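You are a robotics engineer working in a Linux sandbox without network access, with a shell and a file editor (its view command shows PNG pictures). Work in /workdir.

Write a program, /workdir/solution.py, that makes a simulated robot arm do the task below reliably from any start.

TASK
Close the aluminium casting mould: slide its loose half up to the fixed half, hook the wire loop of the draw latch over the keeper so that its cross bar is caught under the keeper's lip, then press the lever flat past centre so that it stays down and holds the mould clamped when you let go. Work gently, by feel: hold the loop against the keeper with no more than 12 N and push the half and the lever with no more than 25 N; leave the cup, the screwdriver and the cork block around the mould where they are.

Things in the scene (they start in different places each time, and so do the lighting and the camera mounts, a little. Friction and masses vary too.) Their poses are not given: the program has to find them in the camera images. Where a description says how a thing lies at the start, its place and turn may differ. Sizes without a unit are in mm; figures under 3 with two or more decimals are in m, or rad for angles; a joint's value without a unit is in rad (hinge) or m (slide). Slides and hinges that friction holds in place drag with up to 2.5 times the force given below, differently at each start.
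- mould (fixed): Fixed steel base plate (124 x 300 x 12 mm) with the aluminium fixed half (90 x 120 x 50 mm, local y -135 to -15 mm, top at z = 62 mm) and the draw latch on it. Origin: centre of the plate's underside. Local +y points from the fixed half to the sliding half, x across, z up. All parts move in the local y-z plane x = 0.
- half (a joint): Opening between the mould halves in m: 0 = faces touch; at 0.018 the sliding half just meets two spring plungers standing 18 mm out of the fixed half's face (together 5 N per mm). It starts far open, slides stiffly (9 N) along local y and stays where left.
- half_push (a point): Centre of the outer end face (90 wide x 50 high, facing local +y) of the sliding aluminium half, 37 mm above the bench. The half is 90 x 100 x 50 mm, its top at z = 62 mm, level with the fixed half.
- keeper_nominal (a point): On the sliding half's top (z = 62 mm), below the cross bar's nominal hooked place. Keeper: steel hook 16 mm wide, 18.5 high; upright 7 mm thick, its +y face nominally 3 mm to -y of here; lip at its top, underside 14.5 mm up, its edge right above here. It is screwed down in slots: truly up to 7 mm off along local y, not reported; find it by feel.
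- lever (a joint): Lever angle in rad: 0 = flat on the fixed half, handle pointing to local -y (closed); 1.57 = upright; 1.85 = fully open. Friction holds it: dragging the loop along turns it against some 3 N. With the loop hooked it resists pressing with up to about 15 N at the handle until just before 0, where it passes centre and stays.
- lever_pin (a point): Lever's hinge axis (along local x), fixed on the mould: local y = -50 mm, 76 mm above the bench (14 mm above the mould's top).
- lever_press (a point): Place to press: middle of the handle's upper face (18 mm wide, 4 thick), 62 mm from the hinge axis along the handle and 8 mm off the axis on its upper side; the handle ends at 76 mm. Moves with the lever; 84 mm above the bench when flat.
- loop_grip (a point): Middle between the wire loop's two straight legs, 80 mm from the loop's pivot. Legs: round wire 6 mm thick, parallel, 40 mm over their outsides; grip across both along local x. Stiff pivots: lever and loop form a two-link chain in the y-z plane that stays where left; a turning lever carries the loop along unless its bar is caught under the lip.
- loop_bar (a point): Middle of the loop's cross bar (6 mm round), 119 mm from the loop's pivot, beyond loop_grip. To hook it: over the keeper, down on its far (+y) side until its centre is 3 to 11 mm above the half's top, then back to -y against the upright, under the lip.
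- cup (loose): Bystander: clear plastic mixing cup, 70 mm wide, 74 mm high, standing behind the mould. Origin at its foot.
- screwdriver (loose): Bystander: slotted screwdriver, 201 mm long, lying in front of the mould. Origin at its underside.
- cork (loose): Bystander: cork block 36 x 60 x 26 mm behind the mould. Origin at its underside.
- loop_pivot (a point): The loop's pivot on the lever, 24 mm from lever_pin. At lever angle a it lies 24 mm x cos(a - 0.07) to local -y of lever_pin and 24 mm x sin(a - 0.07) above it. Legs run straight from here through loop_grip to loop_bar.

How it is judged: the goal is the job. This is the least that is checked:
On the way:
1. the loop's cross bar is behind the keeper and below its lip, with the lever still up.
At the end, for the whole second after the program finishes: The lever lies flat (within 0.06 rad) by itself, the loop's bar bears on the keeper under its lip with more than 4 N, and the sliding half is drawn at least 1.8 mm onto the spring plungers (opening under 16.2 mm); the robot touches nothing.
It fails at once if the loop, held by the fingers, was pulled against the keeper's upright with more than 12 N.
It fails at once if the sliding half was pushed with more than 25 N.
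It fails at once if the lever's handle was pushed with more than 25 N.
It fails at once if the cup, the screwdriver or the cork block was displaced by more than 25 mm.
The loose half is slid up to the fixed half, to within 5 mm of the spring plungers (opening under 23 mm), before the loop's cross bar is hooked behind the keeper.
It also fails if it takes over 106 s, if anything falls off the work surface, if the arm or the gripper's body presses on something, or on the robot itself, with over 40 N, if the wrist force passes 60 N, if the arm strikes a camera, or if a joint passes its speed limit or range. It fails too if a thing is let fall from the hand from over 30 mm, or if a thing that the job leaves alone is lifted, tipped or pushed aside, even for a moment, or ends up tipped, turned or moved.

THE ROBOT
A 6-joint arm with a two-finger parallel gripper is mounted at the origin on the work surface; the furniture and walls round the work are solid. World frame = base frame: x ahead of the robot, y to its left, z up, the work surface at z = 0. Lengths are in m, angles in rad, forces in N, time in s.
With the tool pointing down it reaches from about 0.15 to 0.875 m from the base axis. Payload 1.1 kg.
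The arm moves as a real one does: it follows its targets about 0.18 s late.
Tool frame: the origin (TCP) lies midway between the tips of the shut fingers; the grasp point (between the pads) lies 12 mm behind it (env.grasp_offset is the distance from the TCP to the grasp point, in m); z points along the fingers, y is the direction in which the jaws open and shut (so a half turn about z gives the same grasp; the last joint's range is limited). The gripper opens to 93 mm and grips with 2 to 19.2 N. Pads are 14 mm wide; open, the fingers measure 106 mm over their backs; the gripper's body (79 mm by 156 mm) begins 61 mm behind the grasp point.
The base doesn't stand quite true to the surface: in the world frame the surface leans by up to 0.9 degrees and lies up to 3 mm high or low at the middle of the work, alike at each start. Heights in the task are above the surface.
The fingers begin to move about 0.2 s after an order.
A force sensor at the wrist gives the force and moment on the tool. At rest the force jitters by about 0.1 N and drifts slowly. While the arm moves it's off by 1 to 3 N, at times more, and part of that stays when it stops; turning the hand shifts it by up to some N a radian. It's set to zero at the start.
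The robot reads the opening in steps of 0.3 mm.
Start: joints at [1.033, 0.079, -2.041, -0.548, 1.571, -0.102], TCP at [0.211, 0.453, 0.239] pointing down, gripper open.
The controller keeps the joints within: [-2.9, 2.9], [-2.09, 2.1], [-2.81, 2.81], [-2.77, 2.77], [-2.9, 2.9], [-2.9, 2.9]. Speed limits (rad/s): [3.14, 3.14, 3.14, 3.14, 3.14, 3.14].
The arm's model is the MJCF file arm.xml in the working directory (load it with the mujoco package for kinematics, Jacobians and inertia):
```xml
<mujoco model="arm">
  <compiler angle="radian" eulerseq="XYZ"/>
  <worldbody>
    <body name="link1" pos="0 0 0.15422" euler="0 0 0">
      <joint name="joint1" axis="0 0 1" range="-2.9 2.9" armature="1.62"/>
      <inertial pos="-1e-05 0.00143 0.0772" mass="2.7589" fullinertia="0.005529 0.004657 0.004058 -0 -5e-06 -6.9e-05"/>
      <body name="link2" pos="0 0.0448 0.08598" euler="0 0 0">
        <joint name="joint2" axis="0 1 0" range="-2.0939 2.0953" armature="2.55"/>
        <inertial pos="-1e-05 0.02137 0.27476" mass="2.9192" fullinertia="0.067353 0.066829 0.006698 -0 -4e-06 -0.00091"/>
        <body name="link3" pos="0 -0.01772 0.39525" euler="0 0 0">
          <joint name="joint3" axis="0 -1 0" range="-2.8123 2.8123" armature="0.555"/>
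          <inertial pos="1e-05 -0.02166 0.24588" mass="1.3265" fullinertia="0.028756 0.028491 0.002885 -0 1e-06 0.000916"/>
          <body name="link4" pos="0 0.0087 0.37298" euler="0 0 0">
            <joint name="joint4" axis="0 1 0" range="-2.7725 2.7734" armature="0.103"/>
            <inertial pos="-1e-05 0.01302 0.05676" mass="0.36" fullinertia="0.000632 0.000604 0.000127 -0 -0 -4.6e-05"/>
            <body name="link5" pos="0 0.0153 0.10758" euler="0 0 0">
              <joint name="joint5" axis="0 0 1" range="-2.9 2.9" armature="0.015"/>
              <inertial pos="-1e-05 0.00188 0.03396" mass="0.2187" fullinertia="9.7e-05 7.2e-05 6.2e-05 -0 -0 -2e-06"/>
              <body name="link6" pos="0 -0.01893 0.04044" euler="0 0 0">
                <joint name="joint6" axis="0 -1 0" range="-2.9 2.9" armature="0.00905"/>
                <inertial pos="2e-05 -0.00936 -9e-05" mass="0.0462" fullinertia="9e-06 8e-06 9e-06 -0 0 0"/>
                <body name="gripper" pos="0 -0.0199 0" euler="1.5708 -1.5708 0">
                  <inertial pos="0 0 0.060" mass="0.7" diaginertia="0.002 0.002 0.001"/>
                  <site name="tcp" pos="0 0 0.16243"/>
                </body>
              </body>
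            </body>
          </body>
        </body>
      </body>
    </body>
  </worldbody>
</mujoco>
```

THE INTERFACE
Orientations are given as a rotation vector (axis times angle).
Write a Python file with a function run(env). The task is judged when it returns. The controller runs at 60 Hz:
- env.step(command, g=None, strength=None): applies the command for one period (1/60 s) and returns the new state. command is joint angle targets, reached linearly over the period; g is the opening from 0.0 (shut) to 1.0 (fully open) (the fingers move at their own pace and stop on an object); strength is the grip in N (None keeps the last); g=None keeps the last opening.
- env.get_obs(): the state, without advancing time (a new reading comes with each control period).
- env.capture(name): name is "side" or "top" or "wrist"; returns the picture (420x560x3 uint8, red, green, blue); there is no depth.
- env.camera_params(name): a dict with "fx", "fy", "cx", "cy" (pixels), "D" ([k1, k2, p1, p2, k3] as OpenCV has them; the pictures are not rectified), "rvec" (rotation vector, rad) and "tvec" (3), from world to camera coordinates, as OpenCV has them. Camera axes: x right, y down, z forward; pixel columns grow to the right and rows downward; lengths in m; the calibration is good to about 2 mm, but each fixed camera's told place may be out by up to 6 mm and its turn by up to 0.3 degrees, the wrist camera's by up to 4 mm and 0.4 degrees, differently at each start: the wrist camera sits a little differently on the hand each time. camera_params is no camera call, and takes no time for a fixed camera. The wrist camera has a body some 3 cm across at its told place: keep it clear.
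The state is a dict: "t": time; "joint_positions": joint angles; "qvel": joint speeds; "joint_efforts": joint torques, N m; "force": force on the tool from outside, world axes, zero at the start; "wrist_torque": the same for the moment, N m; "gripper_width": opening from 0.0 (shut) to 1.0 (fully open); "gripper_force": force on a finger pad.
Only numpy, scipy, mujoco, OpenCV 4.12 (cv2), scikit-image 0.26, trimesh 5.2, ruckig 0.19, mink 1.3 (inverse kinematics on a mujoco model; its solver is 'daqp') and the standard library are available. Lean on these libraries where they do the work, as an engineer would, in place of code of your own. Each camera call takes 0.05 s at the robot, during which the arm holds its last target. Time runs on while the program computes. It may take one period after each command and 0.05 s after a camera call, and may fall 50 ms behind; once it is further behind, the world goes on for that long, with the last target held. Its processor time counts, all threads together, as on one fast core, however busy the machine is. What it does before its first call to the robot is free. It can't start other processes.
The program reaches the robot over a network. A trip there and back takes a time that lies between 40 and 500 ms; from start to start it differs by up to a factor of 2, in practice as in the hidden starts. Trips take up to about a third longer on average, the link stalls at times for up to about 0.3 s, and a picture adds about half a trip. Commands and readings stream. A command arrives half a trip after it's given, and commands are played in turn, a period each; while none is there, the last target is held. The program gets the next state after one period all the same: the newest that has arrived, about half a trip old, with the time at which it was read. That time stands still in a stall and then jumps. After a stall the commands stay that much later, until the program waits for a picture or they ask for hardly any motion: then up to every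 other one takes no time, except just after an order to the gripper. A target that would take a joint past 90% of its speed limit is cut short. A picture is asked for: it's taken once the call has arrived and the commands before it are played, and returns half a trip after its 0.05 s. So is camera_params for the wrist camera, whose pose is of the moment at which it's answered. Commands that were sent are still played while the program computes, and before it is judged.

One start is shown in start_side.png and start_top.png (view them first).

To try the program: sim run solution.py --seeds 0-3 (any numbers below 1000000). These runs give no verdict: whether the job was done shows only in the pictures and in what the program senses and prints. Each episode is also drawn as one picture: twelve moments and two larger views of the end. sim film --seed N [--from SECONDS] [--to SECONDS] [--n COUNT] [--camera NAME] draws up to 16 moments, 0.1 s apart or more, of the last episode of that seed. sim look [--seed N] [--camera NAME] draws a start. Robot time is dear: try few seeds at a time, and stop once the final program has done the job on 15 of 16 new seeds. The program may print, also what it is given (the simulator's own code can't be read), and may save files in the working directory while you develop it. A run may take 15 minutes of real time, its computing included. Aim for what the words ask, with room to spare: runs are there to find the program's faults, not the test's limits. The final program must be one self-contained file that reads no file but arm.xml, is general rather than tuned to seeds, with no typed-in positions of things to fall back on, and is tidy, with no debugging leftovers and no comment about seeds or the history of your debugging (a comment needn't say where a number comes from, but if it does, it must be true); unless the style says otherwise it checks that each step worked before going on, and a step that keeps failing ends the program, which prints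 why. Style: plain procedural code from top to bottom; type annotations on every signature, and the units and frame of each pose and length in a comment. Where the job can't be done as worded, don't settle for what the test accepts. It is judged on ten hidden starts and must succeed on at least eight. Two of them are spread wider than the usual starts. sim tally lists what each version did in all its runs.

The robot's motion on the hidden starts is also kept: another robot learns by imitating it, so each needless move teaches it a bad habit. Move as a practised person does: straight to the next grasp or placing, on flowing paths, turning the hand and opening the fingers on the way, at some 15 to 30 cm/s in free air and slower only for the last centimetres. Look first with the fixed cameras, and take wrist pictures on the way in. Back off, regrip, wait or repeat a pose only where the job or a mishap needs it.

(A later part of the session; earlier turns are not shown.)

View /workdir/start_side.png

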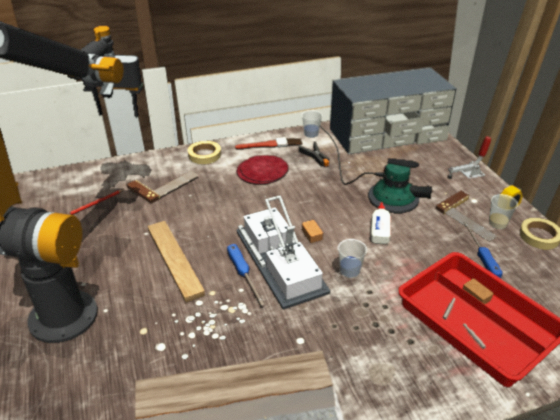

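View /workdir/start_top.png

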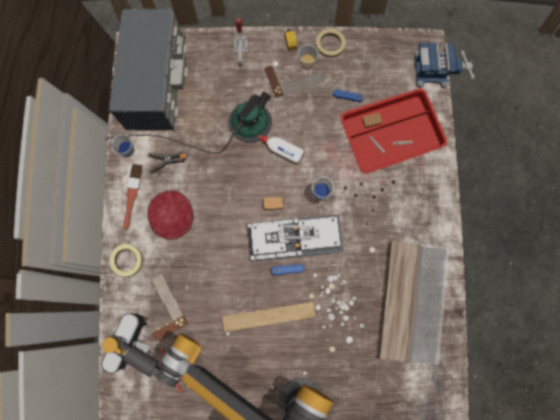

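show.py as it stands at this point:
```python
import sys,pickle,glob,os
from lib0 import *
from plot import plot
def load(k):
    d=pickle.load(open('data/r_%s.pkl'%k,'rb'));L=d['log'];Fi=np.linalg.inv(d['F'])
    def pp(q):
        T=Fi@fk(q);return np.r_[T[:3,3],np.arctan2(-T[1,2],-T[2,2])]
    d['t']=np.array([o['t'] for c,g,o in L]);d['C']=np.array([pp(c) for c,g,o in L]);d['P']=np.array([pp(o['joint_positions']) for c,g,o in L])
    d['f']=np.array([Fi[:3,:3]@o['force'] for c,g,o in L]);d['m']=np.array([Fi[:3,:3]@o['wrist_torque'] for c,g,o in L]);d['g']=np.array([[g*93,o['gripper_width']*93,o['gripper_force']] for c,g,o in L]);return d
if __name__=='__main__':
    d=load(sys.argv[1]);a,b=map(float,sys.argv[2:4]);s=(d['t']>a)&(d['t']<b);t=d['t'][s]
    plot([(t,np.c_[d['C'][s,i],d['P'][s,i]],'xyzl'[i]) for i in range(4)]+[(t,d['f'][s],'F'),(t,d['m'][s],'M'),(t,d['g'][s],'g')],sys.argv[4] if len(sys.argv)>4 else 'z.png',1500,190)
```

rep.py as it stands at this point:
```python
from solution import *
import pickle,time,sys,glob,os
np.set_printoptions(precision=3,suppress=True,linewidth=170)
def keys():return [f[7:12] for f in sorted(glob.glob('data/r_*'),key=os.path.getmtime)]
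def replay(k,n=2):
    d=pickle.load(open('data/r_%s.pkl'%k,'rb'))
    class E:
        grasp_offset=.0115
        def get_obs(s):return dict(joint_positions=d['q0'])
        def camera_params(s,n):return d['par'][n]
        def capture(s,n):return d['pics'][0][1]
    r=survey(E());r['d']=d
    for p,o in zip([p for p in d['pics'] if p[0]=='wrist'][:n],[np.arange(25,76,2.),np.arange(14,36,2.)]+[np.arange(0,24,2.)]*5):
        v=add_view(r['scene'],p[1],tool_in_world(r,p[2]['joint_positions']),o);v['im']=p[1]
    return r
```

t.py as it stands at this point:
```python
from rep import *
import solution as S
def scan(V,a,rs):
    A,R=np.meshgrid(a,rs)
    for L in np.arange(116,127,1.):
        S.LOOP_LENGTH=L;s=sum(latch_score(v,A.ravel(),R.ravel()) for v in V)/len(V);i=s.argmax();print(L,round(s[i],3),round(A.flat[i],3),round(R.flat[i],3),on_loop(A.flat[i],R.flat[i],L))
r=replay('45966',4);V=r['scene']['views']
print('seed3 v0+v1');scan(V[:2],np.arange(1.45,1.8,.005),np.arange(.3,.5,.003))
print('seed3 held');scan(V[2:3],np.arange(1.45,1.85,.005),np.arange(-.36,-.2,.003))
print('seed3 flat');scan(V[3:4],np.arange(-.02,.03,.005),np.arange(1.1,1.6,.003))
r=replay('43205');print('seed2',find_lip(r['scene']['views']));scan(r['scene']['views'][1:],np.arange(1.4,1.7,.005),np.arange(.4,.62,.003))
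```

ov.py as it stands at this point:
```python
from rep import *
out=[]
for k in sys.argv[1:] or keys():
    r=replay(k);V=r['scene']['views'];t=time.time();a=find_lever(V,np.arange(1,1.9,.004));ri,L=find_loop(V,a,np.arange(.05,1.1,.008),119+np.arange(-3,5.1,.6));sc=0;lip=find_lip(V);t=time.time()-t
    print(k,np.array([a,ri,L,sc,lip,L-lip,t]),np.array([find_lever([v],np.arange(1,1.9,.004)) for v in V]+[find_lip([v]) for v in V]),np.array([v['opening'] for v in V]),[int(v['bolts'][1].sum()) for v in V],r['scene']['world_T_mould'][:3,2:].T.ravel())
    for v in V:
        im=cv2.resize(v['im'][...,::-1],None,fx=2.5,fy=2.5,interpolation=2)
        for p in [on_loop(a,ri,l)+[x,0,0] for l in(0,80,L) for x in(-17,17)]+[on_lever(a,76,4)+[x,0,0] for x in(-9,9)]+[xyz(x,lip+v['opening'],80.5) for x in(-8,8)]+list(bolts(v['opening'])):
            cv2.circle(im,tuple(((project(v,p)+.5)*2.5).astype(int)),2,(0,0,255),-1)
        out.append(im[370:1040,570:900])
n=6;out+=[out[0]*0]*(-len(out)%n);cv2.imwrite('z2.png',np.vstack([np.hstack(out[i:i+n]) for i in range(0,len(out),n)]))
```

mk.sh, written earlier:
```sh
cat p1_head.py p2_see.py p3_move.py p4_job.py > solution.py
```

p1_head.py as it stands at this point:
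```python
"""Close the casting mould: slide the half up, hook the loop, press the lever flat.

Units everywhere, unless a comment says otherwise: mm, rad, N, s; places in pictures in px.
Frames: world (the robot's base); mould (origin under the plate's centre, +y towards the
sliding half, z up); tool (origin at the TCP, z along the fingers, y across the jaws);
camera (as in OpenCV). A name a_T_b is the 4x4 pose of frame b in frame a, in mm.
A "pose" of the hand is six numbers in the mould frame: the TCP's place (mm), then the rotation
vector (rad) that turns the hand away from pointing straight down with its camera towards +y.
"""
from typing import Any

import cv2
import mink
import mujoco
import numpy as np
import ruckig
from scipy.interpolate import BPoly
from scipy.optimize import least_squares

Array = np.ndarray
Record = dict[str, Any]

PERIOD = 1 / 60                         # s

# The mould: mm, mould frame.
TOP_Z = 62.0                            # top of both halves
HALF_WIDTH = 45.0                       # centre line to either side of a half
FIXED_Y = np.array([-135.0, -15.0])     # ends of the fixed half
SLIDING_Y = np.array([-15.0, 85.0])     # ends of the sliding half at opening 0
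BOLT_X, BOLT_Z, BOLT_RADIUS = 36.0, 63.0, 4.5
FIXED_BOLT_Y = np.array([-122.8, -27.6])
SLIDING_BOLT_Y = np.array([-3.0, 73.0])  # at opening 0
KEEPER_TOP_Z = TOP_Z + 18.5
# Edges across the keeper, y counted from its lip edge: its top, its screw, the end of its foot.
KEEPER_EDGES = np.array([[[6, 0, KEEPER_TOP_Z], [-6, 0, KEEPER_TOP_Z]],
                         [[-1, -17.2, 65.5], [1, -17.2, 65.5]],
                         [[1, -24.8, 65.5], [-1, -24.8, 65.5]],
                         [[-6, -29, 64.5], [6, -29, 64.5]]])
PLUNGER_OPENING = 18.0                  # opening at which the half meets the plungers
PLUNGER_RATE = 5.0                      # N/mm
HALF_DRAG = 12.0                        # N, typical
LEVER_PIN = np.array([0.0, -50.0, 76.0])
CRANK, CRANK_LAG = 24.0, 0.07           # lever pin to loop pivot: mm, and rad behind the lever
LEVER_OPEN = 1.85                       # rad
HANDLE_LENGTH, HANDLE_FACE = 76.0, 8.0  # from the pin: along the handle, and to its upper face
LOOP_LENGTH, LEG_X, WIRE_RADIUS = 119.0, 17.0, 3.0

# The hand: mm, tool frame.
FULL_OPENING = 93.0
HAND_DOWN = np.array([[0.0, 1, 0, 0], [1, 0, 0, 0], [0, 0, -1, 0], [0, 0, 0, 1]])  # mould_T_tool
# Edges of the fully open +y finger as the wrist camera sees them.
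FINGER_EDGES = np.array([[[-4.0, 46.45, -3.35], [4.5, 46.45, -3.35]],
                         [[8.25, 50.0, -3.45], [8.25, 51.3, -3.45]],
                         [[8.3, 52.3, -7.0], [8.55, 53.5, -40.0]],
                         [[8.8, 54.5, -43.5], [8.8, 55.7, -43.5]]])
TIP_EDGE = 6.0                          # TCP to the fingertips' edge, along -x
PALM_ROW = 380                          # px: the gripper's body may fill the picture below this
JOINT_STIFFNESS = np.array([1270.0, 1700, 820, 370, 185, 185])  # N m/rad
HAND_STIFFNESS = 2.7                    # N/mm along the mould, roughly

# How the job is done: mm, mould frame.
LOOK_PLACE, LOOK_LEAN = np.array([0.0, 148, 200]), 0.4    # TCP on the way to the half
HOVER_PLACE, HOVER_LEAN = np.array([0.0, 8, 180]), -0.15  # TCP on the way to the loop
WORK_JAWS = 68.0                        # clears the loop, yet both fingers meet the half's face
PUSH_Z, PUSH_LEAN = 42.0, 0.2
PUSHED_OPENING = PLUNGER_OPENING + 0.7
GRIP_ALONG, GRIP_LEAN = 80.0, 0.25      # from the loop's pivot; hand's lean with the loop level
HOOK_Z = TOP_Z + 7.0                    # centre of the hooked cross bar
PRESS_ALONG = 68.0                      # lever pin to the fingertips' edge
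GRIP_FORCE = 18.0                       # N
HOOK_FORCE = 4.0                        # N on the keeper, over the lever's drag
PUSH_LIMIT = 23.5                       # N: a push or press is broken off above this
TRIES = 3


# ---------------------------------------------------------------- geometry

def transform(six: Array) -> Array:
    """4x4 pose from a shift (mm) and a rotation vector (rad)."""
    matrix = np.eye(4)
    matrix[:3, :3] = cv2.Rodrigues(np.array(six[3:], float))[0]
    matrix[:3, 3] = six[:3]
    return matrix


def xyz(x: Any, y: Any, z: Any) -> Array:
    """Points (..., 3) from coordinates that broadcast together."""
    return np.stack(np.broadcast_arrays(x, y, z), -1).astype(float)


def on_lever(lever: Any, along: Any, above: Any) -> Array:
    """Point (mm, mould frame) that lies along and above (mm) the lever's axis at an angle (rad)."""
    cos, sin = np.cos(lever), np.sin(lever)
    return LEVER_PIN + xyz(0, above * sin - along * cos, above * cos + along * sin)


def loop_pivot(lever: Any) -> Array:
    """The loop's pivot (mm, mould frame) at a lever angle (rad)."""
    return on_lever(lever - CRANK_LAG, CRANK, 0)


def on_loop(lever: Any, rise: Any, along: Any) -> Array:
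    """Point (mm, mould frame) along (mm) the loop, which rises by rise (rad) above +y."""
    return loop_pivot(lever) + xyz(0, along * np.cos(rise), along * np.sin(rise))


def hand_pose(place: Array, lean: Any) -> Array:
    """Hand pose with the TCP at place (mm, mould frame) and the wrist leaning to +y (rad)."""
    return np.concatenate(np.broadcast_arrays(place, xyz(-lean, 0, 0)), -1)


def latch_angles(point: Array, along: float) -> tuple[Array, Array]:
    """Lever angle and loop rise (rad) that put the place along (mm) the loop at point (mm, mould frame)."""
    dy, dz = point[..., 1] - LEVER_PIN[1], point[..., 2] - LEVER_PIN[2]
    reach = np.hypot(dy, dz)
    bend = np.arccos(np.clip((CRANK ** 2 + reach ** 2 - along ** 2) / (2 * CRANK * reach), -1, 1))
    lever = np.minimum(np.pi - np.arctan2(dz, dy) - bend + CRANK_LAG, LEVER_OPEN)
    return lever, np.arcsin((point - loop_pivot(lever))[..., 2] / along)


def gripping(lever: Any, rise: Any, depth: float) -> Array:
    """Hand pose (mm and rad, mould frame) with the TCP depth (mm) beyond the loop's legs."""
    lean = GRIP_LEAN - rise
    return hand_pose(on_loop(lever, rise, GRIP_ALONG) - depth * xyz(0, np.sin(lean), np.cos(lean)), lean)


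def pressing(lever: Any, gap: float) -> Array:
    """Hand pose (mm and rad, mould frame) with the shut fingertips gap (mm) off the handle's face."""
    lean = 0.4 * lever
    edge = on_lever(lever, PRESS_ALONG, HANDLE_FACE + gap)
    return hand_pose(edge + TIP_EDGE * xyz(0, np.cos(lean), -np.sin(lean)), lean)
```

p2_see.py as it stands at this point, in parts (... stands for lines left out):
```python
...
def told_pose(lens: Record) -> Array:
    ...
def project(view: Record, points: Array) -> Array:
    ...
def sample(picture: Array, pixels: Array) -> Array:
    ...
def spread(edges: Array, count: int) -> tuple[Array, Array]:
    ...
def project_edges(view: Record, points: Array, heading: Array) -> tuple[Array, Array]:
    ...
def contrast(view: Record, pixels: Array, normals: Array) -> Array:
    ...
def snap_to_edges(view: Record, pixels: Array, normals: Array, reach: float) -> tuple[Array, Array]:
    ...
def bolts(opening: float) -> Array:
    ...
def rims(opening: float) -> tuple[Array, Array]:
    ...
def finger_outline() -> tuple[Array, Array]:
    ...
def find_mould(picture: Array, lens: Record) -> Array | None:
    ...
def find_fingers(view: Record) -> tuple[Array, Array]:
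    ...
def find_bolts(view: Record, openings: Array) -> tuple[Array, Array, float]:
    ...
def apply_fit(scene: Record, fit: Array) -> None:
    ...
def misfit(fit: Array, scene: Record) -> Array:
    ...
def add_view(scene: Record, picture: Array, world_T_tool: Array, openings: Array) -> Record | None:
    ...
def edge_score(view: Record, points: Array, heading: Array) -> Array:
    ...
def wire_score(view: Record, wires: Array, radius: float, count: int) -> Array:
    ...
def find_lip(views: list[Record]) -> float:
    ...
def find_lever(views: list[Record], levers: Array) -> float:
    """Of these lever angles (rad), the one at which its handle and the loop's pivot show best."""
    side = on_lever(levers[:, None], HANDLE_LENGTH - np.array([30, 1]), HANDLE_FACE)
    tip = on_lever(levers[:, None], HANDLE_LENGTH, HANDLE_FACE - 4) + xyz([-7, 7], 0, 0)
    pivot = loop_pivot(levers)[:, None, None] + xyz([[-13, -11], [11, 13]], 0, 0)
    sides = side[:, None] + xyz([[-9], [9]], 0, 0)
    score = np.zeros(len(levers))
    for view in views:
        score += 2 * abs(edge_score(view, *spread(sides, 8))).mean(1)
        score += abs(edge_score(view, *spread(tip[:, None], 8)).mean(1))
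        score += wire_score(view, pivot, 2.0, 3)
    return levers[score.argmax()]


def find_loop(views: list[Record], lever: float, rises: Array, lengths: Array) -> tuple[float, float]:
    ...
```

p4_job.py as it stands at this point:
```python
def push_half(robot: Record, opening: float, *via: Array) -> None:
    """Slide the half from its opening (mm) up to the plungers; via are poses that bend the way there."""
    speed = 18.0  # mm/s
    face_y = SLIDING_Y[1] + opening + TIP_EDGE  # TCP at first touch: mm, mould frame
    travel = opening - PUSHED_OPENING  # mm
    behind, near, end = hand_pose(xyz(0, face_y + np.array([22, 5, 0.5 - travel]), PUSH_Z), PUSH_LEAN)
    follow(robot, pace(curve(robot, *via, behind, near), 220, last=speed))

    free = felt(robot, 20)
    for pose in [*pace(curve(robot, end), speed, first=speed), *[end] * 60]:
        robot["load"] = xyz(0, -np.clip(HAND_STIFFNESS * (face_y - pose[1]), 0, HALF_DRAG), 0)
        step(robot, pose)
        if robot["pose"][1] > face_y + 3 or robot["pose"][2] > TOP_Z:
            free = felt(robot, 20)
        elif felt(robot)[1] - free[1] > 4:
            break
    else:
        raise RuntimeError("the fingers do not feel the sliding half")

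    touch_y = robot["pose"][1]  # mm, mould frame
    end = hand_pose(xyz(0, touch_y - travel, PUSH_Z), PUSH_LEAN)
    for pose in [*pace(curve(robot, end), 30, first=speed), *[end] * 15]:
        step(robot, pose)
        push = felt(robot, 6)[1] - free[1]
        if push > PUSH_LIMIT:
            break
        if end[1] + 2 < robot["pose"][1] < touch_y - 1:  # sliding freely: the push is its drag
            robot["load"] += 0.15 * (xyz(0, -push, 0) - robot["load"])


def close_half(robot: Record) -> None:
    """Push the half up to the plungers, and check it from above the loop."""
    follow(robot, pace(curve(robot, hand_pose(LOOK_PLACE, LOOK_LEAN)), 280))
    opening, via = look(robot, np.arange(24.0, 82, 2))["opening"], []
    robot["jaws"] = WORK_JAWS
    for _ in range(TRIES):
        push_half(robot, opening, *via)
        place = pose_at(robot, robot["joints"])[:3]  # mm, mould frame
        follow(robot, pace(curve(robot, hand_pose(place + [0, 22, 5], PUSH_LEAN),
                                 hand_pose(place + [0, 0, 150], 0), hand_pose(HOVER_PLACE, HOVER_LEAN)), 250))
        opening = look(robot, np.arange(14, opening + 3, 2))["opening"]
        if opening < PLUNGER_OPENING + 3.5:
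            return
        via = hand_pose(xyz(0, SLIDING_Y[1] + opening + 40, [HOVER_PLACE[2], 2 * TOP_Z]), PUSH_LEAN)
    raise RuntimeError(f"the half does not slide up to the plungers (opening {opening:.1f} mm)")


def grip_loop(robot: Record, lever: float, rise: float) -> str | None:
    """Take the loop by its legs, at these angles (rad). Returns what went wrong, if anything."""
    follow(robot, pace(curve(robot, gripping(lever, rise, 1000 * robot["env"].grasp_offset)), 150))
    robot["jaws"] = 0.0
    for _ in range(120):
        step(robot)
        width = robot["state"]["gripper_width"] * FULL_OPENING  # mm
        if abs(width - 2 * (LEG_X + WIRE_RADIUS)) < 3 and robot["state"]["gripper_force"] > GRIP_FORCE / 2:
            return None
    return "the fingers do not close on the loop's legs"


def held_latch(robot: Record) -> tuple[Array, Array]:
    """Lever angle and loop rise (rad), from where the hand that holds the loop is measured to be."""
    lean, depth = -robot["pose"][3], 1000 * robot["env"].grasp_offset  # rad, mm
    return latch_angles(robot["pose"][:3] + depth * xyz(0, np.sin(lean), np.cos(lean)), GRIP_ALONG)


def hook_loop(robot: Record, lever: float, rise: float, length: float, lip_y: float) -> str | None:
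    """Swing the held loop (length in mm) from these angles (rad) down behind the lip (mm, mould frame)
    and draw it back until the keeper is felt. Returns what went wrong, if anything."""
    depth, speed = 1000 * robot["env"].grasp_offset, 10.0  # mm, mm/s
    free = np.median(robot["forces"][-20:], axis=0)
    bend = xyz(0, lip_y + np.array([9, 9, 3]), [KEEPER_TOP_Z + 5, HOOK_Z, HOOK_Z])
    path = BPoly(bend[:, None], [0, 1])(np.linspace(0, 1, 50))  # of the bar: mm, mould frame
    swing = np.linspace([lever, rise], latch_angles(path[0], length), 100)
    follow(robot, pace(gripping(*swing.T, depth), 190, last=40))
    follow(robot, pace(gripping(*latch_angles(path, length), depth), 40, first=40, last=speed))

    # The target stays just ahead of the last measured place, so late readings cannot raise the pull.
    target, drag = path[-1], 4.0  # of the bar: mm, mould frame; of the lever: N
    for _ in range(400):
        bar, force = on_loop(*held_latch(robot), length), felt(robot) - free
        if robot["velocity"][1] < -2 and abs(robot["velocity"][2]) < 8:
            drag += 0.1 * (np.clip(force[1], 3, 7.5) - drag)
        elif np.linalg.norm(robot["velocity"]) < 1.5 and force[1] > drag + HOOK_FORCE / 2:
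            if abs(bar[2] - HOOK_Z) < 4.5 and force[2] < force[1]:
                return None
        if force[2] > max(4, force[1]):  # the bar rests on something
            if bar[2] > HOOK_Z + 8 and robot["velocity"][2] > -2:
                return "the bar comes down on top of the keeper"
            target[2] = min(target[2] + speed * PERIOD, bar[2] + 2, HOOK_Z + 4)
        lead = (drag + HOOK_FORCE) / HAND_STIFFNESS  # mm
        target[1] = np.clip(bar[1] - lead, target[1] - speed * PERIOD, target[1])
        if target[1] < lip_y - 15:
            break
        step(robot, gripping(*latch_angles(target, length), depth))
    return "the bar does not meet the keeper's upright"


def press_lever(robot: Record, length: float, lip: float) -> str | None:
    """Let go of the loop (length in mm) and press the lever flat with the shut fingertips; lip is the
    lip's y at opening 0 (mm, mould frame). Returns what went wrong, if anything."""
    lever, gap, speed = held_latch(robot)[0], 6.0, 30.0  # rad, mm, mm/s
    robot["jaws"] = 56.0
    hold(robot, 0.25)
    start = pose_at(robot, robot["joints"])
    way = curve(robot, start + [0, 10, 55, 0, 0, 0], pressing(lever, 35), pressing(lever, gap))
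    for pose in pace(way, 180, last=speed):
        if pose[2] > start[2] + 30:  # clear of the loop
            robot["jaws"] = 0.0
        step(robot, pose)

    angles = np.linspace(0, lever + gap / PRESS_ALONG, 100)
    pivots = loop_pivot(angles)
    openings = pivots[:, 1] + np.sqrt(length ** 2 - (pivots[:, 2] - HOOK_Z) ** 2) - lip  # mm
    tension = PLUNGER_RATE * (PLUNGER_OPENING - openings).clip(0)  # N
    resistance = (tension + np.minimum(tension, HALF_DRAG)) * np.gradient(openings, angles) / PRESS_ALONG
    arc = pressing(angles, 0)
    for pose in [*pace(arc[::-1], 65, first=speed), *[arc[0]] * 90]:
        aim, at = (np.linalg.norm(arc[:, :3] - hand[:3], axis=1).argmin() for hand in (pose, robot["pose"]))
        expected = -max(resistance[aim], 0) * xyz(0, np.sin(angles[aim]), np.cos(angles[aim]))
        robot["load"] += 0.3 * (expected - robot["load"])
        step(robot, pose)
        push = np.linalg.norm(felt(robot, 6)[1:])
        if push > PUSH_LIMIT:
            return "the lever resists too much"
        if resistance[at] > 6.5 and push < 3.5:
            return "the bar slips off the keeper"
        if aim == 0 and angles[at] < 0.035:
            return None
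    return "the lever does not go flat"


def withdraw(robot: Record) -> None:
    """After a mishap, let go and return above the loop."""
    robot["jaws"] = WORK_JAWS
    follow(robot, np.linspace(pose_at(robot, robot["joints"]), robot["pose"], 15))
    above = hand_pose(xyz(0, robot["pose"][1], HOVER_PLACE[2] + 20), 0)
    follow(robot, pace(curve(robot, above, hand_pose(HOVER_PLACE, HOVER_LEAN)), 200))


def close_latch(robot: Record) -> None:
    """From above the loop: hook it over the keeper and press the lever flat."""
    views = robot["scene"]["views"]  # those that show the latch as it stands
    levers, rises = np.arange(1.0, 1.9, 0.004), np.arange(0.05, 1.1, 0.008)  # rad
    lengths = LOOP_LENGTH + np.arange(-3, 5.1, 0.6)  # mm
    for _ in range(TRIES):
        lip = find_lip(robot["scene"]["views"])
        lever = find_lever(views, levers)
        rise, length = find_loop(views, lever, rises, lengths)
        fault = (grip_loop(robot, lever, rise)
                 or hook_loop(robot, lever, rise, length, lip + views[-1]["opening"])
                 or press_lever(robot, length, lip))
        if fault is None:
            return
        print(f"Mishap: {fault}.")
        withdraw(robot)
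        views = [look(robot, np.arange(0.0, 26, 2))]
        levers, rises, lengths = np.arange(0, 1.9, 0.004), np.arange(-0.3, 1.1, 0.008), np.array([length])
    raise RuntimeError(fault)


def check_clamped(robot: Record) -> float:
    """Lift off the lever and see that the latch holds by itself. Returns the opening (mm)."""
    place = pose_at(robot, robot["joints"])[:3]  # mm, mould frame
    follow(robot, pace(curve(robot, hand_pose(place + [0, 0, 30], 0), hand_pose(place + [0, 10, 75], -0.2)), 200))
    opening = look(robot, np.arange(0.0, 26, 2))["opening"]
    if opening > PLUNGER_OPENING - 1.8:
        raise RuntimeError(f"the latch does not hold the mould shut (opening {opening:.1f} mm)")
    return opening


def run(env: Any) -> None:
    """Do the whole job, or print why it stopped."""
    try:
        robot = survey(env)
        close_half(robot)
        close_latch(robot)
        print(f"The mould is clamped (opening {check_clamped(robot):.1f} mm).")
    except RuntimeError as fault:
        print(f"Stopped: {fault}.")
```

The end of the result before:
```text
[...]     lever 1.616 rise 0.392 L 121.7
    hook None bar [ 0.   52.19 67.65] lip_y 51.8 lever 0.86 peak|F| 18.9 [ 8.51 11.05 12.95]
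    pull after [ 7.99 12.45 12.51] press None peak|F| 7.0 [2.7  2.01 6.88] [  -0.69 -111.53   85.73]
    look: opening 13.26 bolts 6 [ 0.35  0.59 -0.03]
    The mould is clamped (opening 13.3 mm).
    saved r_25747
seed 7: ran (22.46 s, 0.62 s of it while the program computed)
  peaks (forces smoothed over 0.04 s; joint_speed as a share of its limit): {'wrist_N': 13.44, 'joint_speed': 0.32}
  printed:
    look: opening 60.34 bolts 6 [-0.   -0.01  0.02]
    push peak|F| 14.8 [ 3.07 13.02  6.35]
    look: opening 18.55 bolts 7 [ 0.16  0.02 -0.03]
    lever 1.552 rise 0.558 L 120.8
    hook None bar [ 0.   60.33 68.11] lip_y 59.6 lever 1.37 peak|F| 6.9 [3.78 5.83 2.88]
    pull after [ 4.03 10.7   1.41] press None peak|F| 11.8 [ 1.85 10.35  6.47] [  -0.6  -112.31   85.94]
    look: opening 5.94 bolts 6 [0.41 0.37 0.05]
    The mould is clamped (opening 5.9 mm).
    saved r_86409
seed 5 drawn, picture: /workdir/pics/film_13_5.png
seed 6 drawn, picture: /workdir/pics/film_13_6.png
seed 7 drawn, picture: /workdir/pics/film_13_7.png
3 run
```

```bash
cd /workdir; cat > hk.py <<'E'
from show import *
pan=[]
for k in sys.argv[1:]:
    d=load(k);g=d['g'];i=np.where((g[:,2]>15)&(g[:,1]>30))[0];s=slice(i[0]+70,i[-1]+12);t=d['t'][s]
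    pan+=[(t,np.c_[d['C'][s,1],d['P'][s,1]],k+' y'),(t,np.c_[d['C'][s,2],d['P'][s,2]].clip(0,76),'z'),(t,np.c_[d['f'][s],d['m'][s,0]*5],'F, 5Mx')]
plot(pan,'z.png',1500,210)
E
python hk.py 25747 86409
```

View /workdir/z.png

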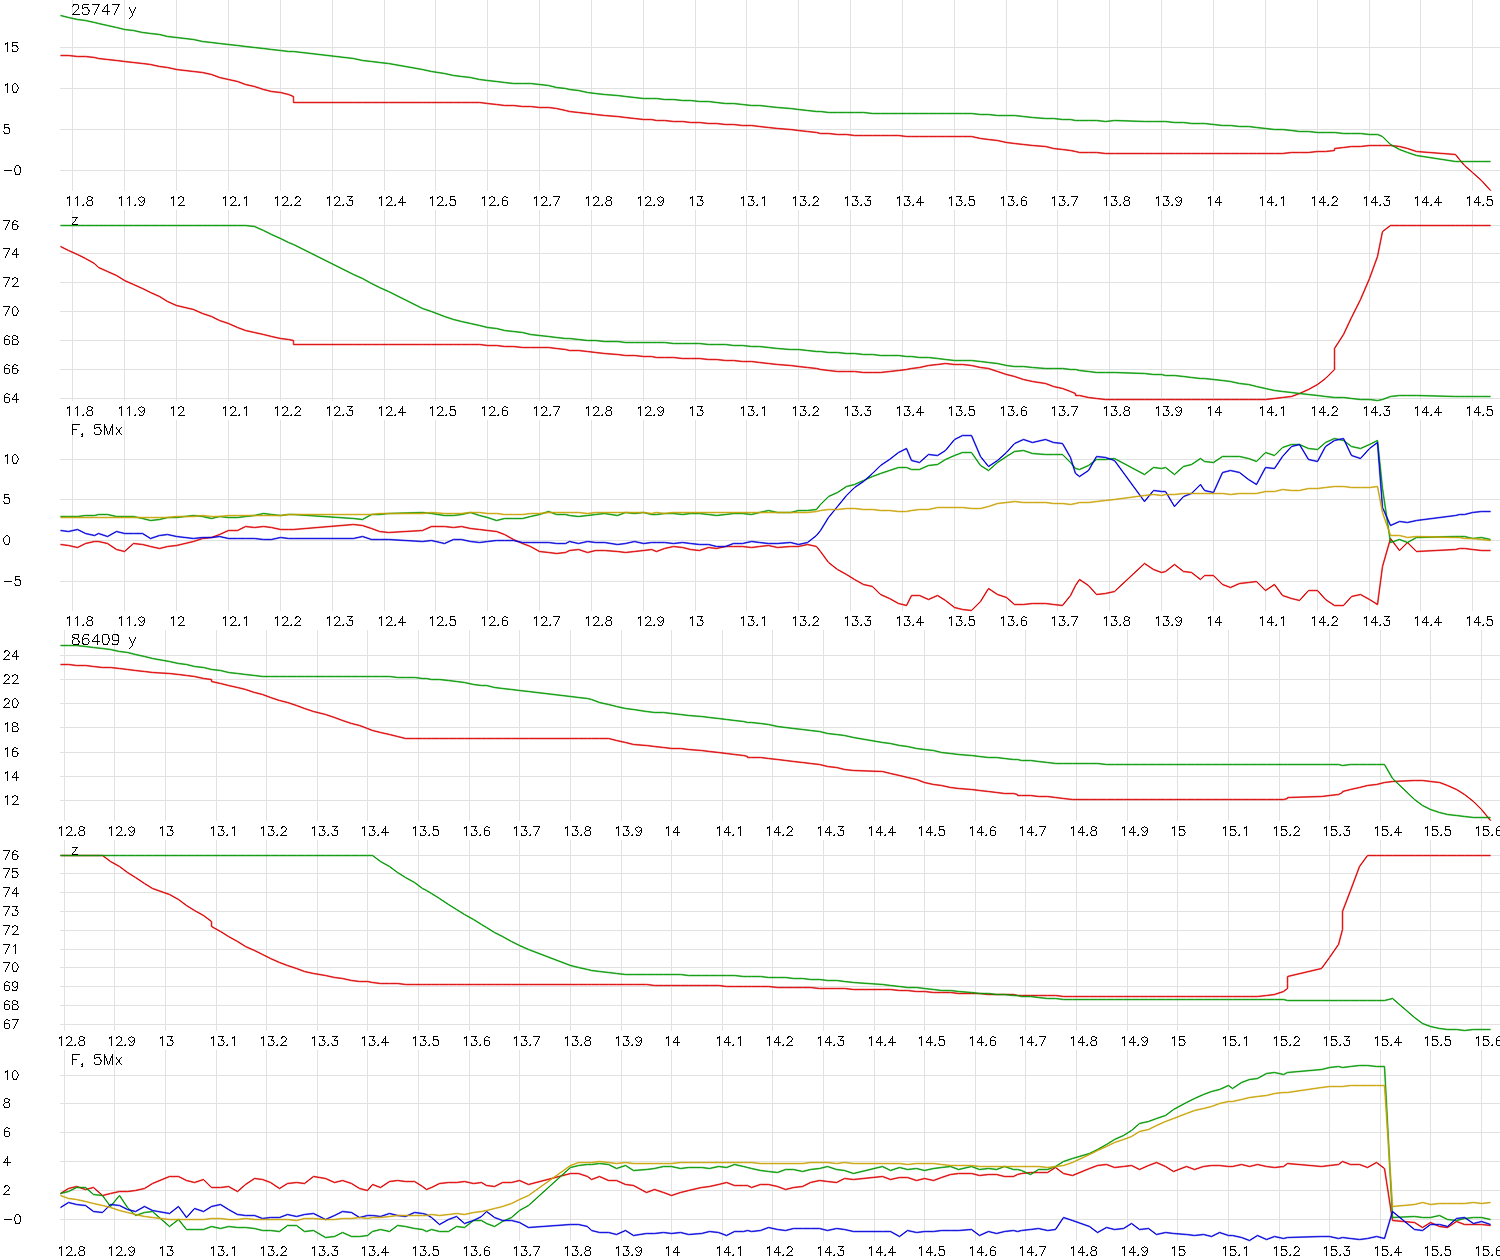

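```bash
cd /workdir; cat > t.py <<'E'
from rep import *
from show import load,plot
for k,a in (('45966',1.282),('70713',1.48)):
    v=replay(k,3)['scene']['views'][2]
    Y,Z=np.mgrid[50:70:.1,64:75:.1].reshape(2,-1);lip=find_lip(replay(k)['scene']['views'])+v['opening']
    zs=np.arange(64,75,.1);s=wire_score(v,xyz([-12,12],lip,zs[:,None])[:,None],3,12);print(k,'bar z',zs[s.argmax()],v['opening'])
pan=[]
for k in ('09158','25747','86409'):
    d=load(k);i=np.argmax(d['f'][:,1]>5);s=slice(i-40,i+160);t=d['t'][s]
    pan+=[(t,np.c_[d['C'][s,2].clip(0,46)-42,d['P'][s,2].clip(0,46)-42,d['C'][s,0],d['P'][s,0]],'z,x'),(t,d['f'][s],'F')]
plot(pan,'z.png',1400,200)
E
python t.py
```

View /workdir/z.png

```text
45966 bar z 66.49999999999986 20.12980746457848
70713 bar z 67.09999999999982 19.95833952209384
```

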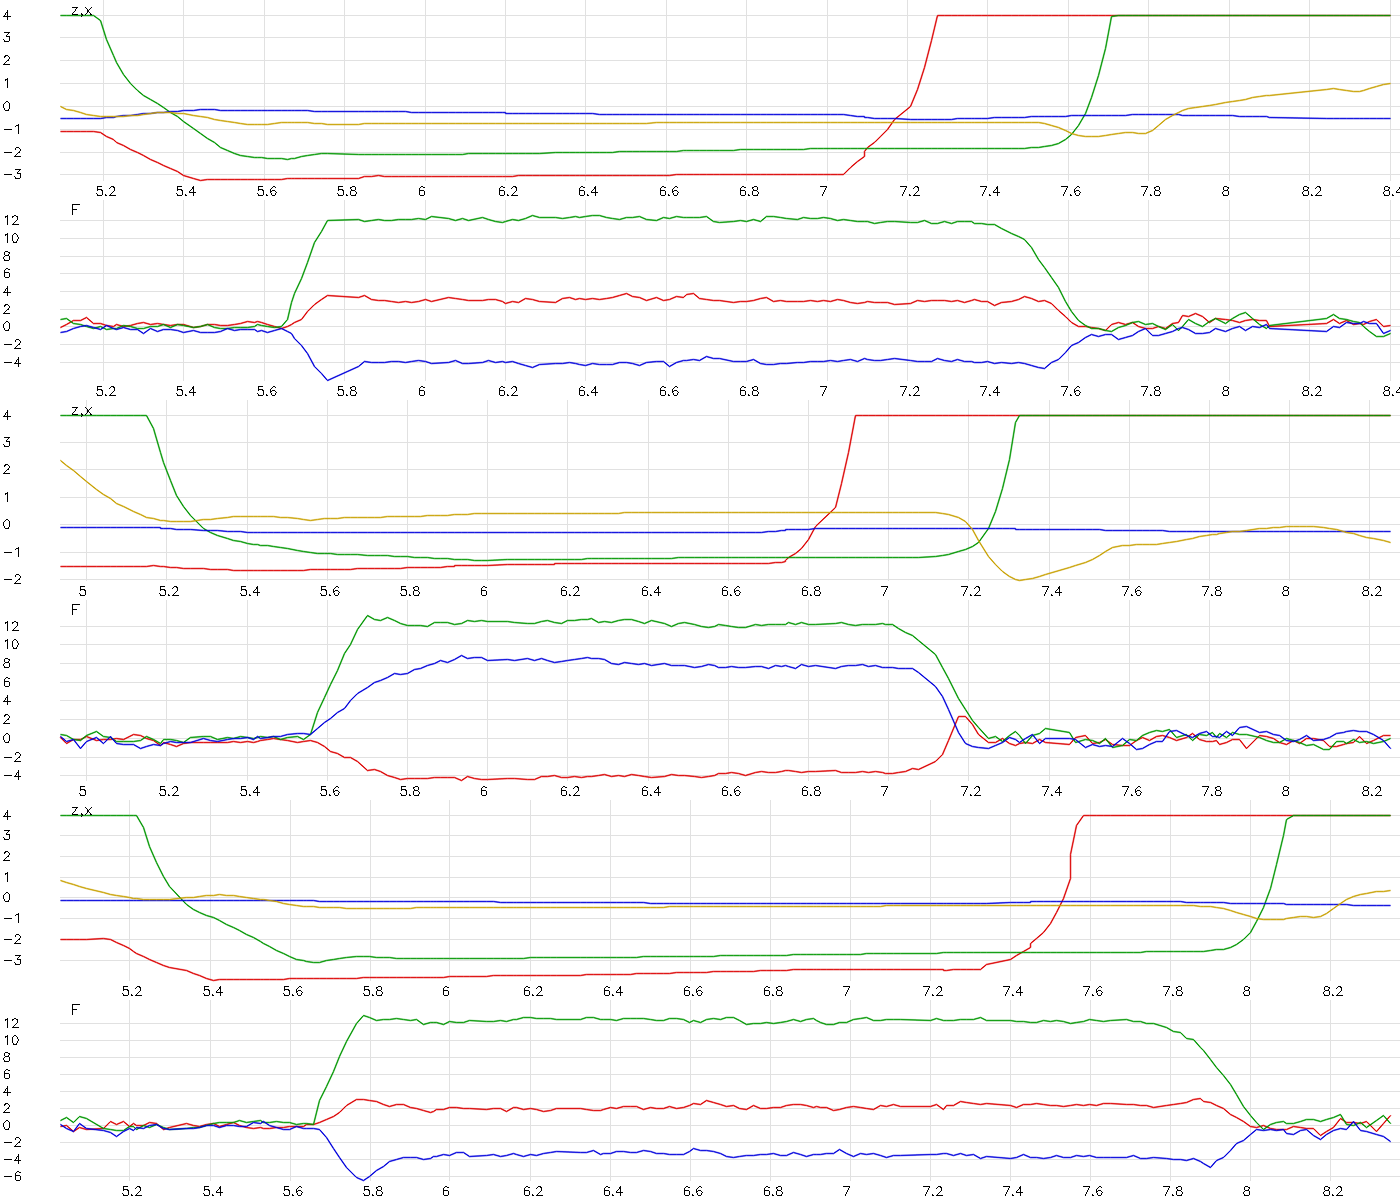

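```bash
cd /workdir; python - <<'E'
def sub(s,a,b):
    assert a in s,a
    return s.replace(a,b)
s=open('p1_head.py').read()
s=sub(s,'''GRIP_ALONG, GRIP_LEAN = 80.0, 0.25      # from the loop's pivot; hand's lean with the loop level
HOOK_Z = TOP_Z + 7.0                    # centre of the hooked cross bar
''','''GRIP_ALONG, GRIP_LEAN = 78.0, 0.2       # from the loop's pivot; hand's lean with the loop level
GRIP_DEPTH = 8.0                        # legs to TCP: shallow, so that the tips clear the half
HOOK_Z = TOP_Z + 8.5                    # aim for the bar's centre; the pull draws it a little lower
''')
s=sub(s,'''def gripping(lever: Any, rise: Any, depth: float) -> Array:
    """Hand pose (mm and rad, mould frame) with the TCP depth (mm) beyond the loop's legs."""
    lean = GRIP_LEAN - rise
    return hand_pose(on_loop(lever, rise, GRIP_ALONG) - depth * xyz(0, np.sin(lean), np.cos(lean)), lean)''','''def gripping(lever: Any, rise: Any) -> Array:
    """Hand pose (mm and rad, mould frame) that holds the loop at these angles (rad)."""
    lean, legs = GRIP_LEAN - rise, on_loop(lever, rise, GRIP_ALONG)
    return hand_pose(legs - GRIP_DEPTH * xyz(0, np.sin(lean), np.cos(lean)), lean)''')
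s=sub(s,"HAND_STIFFNESS = 2.7                    # N/mm along the mould, roughly","HAND_STIFFNESS = 3.6                    # N/mm along the mould with the loop held, roughly")
s=sub(s,"HOOK_FORCE = 4.0 ","HOOK_FORCE = 5.5 ")
open('p1_head.py','w').write(s)
s=open('p2_see.py').read()
s=sub(s,'''    tip = on_lever(levers[:, None], HANDLE_LENGTH, HANDLE_FACE - 4) + xyz([-7, 7], 0, 0)
''','''    tips = [on_lever(levers[:, None, None], HANDLE_LENGTH, above) + xyz([-7, 7], 0, 0)
            for above in (HANDLE_FACE - 4, HANDLE_FACE + 0.5)]
''')
s=sub(s,'''        score += abs(edge_score(view, *spread(tip[:, None], 8)).mean(1))
''','''        for tip, weight in zip(tips, (1.0, 0.6)):
            score += weight * abs(edge_score(view, *spread(tip, 8)).mean(1))
''')
open('p2_see.py','w').write(s)
s=open('p4_job.py').read()
s=sub(s,'gripping(lever, rise, 1000 * robot["env"].grasp_offset)','gripping(lever, rise)')
s=sub(s,'''    lean, depth = -robot["pose"][3], 1000 * robot["env"].grasp_offset  # rad, mm
    return latch_angles(robot["pose"][:3] + depth * xyz(0, np.sin(lean), np.cos(lean)), GRIP_ALONG)''','''    place, lean = robot["pose"][:3], -robot["pose"][3]  # mm and rad, mould frame
    return latch_angles(place + GRIP_DEPTH * xyz(0, np.sin(lean), np.cos(lean)), GRIP_ALONG)''')
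s=sub(s,'depth, speed = 1000 * robot["env"].grasp_offset, 10.0  # mm, mm/s','speed = 10.0  # mm/s')
s=sub(s,', depth)',')')
s=sub(s,'[9, 9, 3]','[9, 9, 2]')
s=sub(s,'robot["velocity"][1] < -2 and','robot["velocity"][1] < -1.8 and')
s=sub(s,'force[1] > drag + HOOK_FORCE / 2','force[1] > drag + 2')
s=sub(s,'-np.clip(HAND_STIFFNESS * (face_y - pose[1]), 0, HALF_DRAG)','-HALF_DRAG * np.clip((face_y - 1 - pose[1]) / 3, 0, 1)')
open('p4_job.py','w').write(s)
E
sh mk.sh; python ov.py; sim run wrap.py --seeds 6,8,9,10
```

```text
43205 [  1.508   0.492 122.5     0.     39.7    82.8     0.047] [ 1.     1.508 39.9   39.7  ] [59.983 27.91 ] [5, 7] [  0.007  -0.005   1.    528.18  101.942   0.678]
45966 [  1.584   0.4   121.2     0.     39.     82.2     0.048] [ 1.7    1.584 40.8   38.8  ] [47.148 19.743] [8, 8] [  0.015  -0.013   1.    601.523  21.619  -0.123]
70713 [  1.424   0.615 120.8     0.     42.9    77.9     0.049] [ 1.42   1.424 42.6   31.8  ] [60.255 19.553] [7, 5] [  0.012  -0.003   1.    593.101  34.291   0.317]
09158 [  1.564   0.351 120.6     0.     36.7    83.9     0.049] [ 1.632  1.564 36.4   36.8  ] [48.962 18.909] [8, 8] [  0.015  -0.012   1.    524.681 167.239   1.231]
25747 [  1.616   0.392 121.7     0.     32.6    89.1     0.051] [ 1.68   1.648 44.    33.   ] [42.072 19.218] [8, 8] [  0.015  -0.006   1.    462.013 -60.887   1.92 ]
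86409 [  1.556   0.559 120.8     0.     41.     79.8     0.051] [ 1.608  1.556 40.9   41.2  ] [61.36  18.555] [6, 7] [  0.012  -0.01    1.    479.997 114.041   2.352]
seed 6: ran (33.44 s, 1.43 s of it while the program computed)
  peaks (forces smoothed over 0.04 s; joint_speed as a share of its limit): {'wrist_N': 20.81, 'joint_speed': 0.28}
  printed:
    look: opening 41.56 bolts 8 [-0.    0.    0.02]
    push peak|F| 15.9 [ 4.49 13.    9.15]
    look: opening 19.25 bolts 8 [-0.09  0.21 -0.17]
    lever 1.620 rise 0.393 L 121.7
    hook the bar does not meet the keeper's upright bar [ 0.   48.   66.94] lip_y 51.9 lever 0.43 peak|F| 21.5 [10.66 10.88 15.91]
    Mishap: the bar does not meet the keeper's upright.
    look: opening 18.28 bolts 8 [ 0.08  0.64 -0.2 ]
    lever 1.668 rise 0.486 L 121.4
    Mishap: the fingers do not close on the loop's legs.
    look: opening 18.02 bolts 8 [-0.17  0.08 -0.09]
    lever 1.884 rise 0.564 L 121.1
    Mishap: the fingers do not close on the loop's legs.
    look: opening 18.05 bolts 8 [-0.11  0.   -0.08]
    Stopped: the fingers do not close on the loop's legs.
    saved r_25747
seed 8: ran (20.21 s, 0.62 s of it while the program computed)
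  peaks (forces smoothed over 0.04 s; joint_speed as a share of its limit): {'wrist_N': 16.54, 'joint_speed': 0.32}
  printed:
    look: opening 45.47 bolts 8 [-0.    0.    0.02]
    push peak|F| 13.5 [ 2.11 12.86  4.65]
    look: opening 19.76 bolts 8 [ 0.09 -0.03 -0.14]
    lever 1.548 rise 0.493 L 120.5
    hook None bar [ 0.   57.86 69.92] lip_y 57.9 lever 1.24 peak|F| 12.7 [4.37 9.04 8.21]
    pull after [ 4.51 11.07  9.89] press None peak|F| 9.6 [3.57 7.45 7.01] [  -1.93 -111.71   85.68]
    look: opening 8.52 bolts 6 [0.46 0.43 0.16]
    The mould is clamped (opening 8.5 mm).
    saved r_10858
seed 9: ran (21.23 s, 0.61 s of it while the program computed)
  peaks (forces smoothed over 0.04 s; joint_speed as a share of its limit): {'wrist_N': 15.11, 'joint_speed': 0.34}
  printed:
    look: opening 46.66 bolts 7 [-0.01  0.   -0.  ]
    push peak|F| 15.3 [ 4.52 12.98  7.88]
    look: opening 19.03 bolts 6 [0.13 0.02 0.09]
    lever 1.496 rise 0.607 L 119.8
    hook None bar [ 0.   58.75 70.45] lip_y 58.8 lever 1.32 peak|F| 6.7 [3.16 6.28 2.52]
    pull after [ 3.59 11.53  8.89] press None peak|F| 10.9 [3.05 9.67 6.36] [  -1.05 -111.96   85.94]
    look: opening 7.28 bolts 6 [0.49 0.42 0.14]
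    The mould is clamped (opening 7.3 mm).
    saved r_48990
seed 10: ran (22.42 s, 0.61 s of it while the program computed)
  peaks (forces smoothed over 0.04 s; joint_speed as a share of its limit): {'wrist_N': 11.74, 'joint_speed': 0.35}
  printed:
    look: opening 43.30 bolts 7 [-0.  0. -0.]
    push peak|F| 12.2 [ 1.86 12.1   2.6 ]
    look: opening 20.40 bolts 6 [-0.1  -0.02 -0.16]
    lever 1.444 rise 0.690 L 119.7
    hook None bar [ 0.   59.79 69.55] lip_y 60.0 lever 1.38 peak|F| 6.7 [4.56 6.06 2.93]
    pull after [1.27 9.05 3.18] press None peak|F| 11.8 [ 3.79 10.11  6.4 ] [  -0.85 -112.34   85.85]
    look: opening 6.85 bolts 6 [0.36 0.52 0.16]
    The mould is clamped (opening 6.9 mm).
    saved r_12500
seed 6 drawn, picture: /workdir/pics/film_17_6.png
seed 8 drawn, picture: /workdir/pics/film_17_8.png
seed 9 drawn, picture: /workdir/pics/film_17_9.png
seed 10 drawn, picture: /workdir/pics/film_17_10.png
4 run
```

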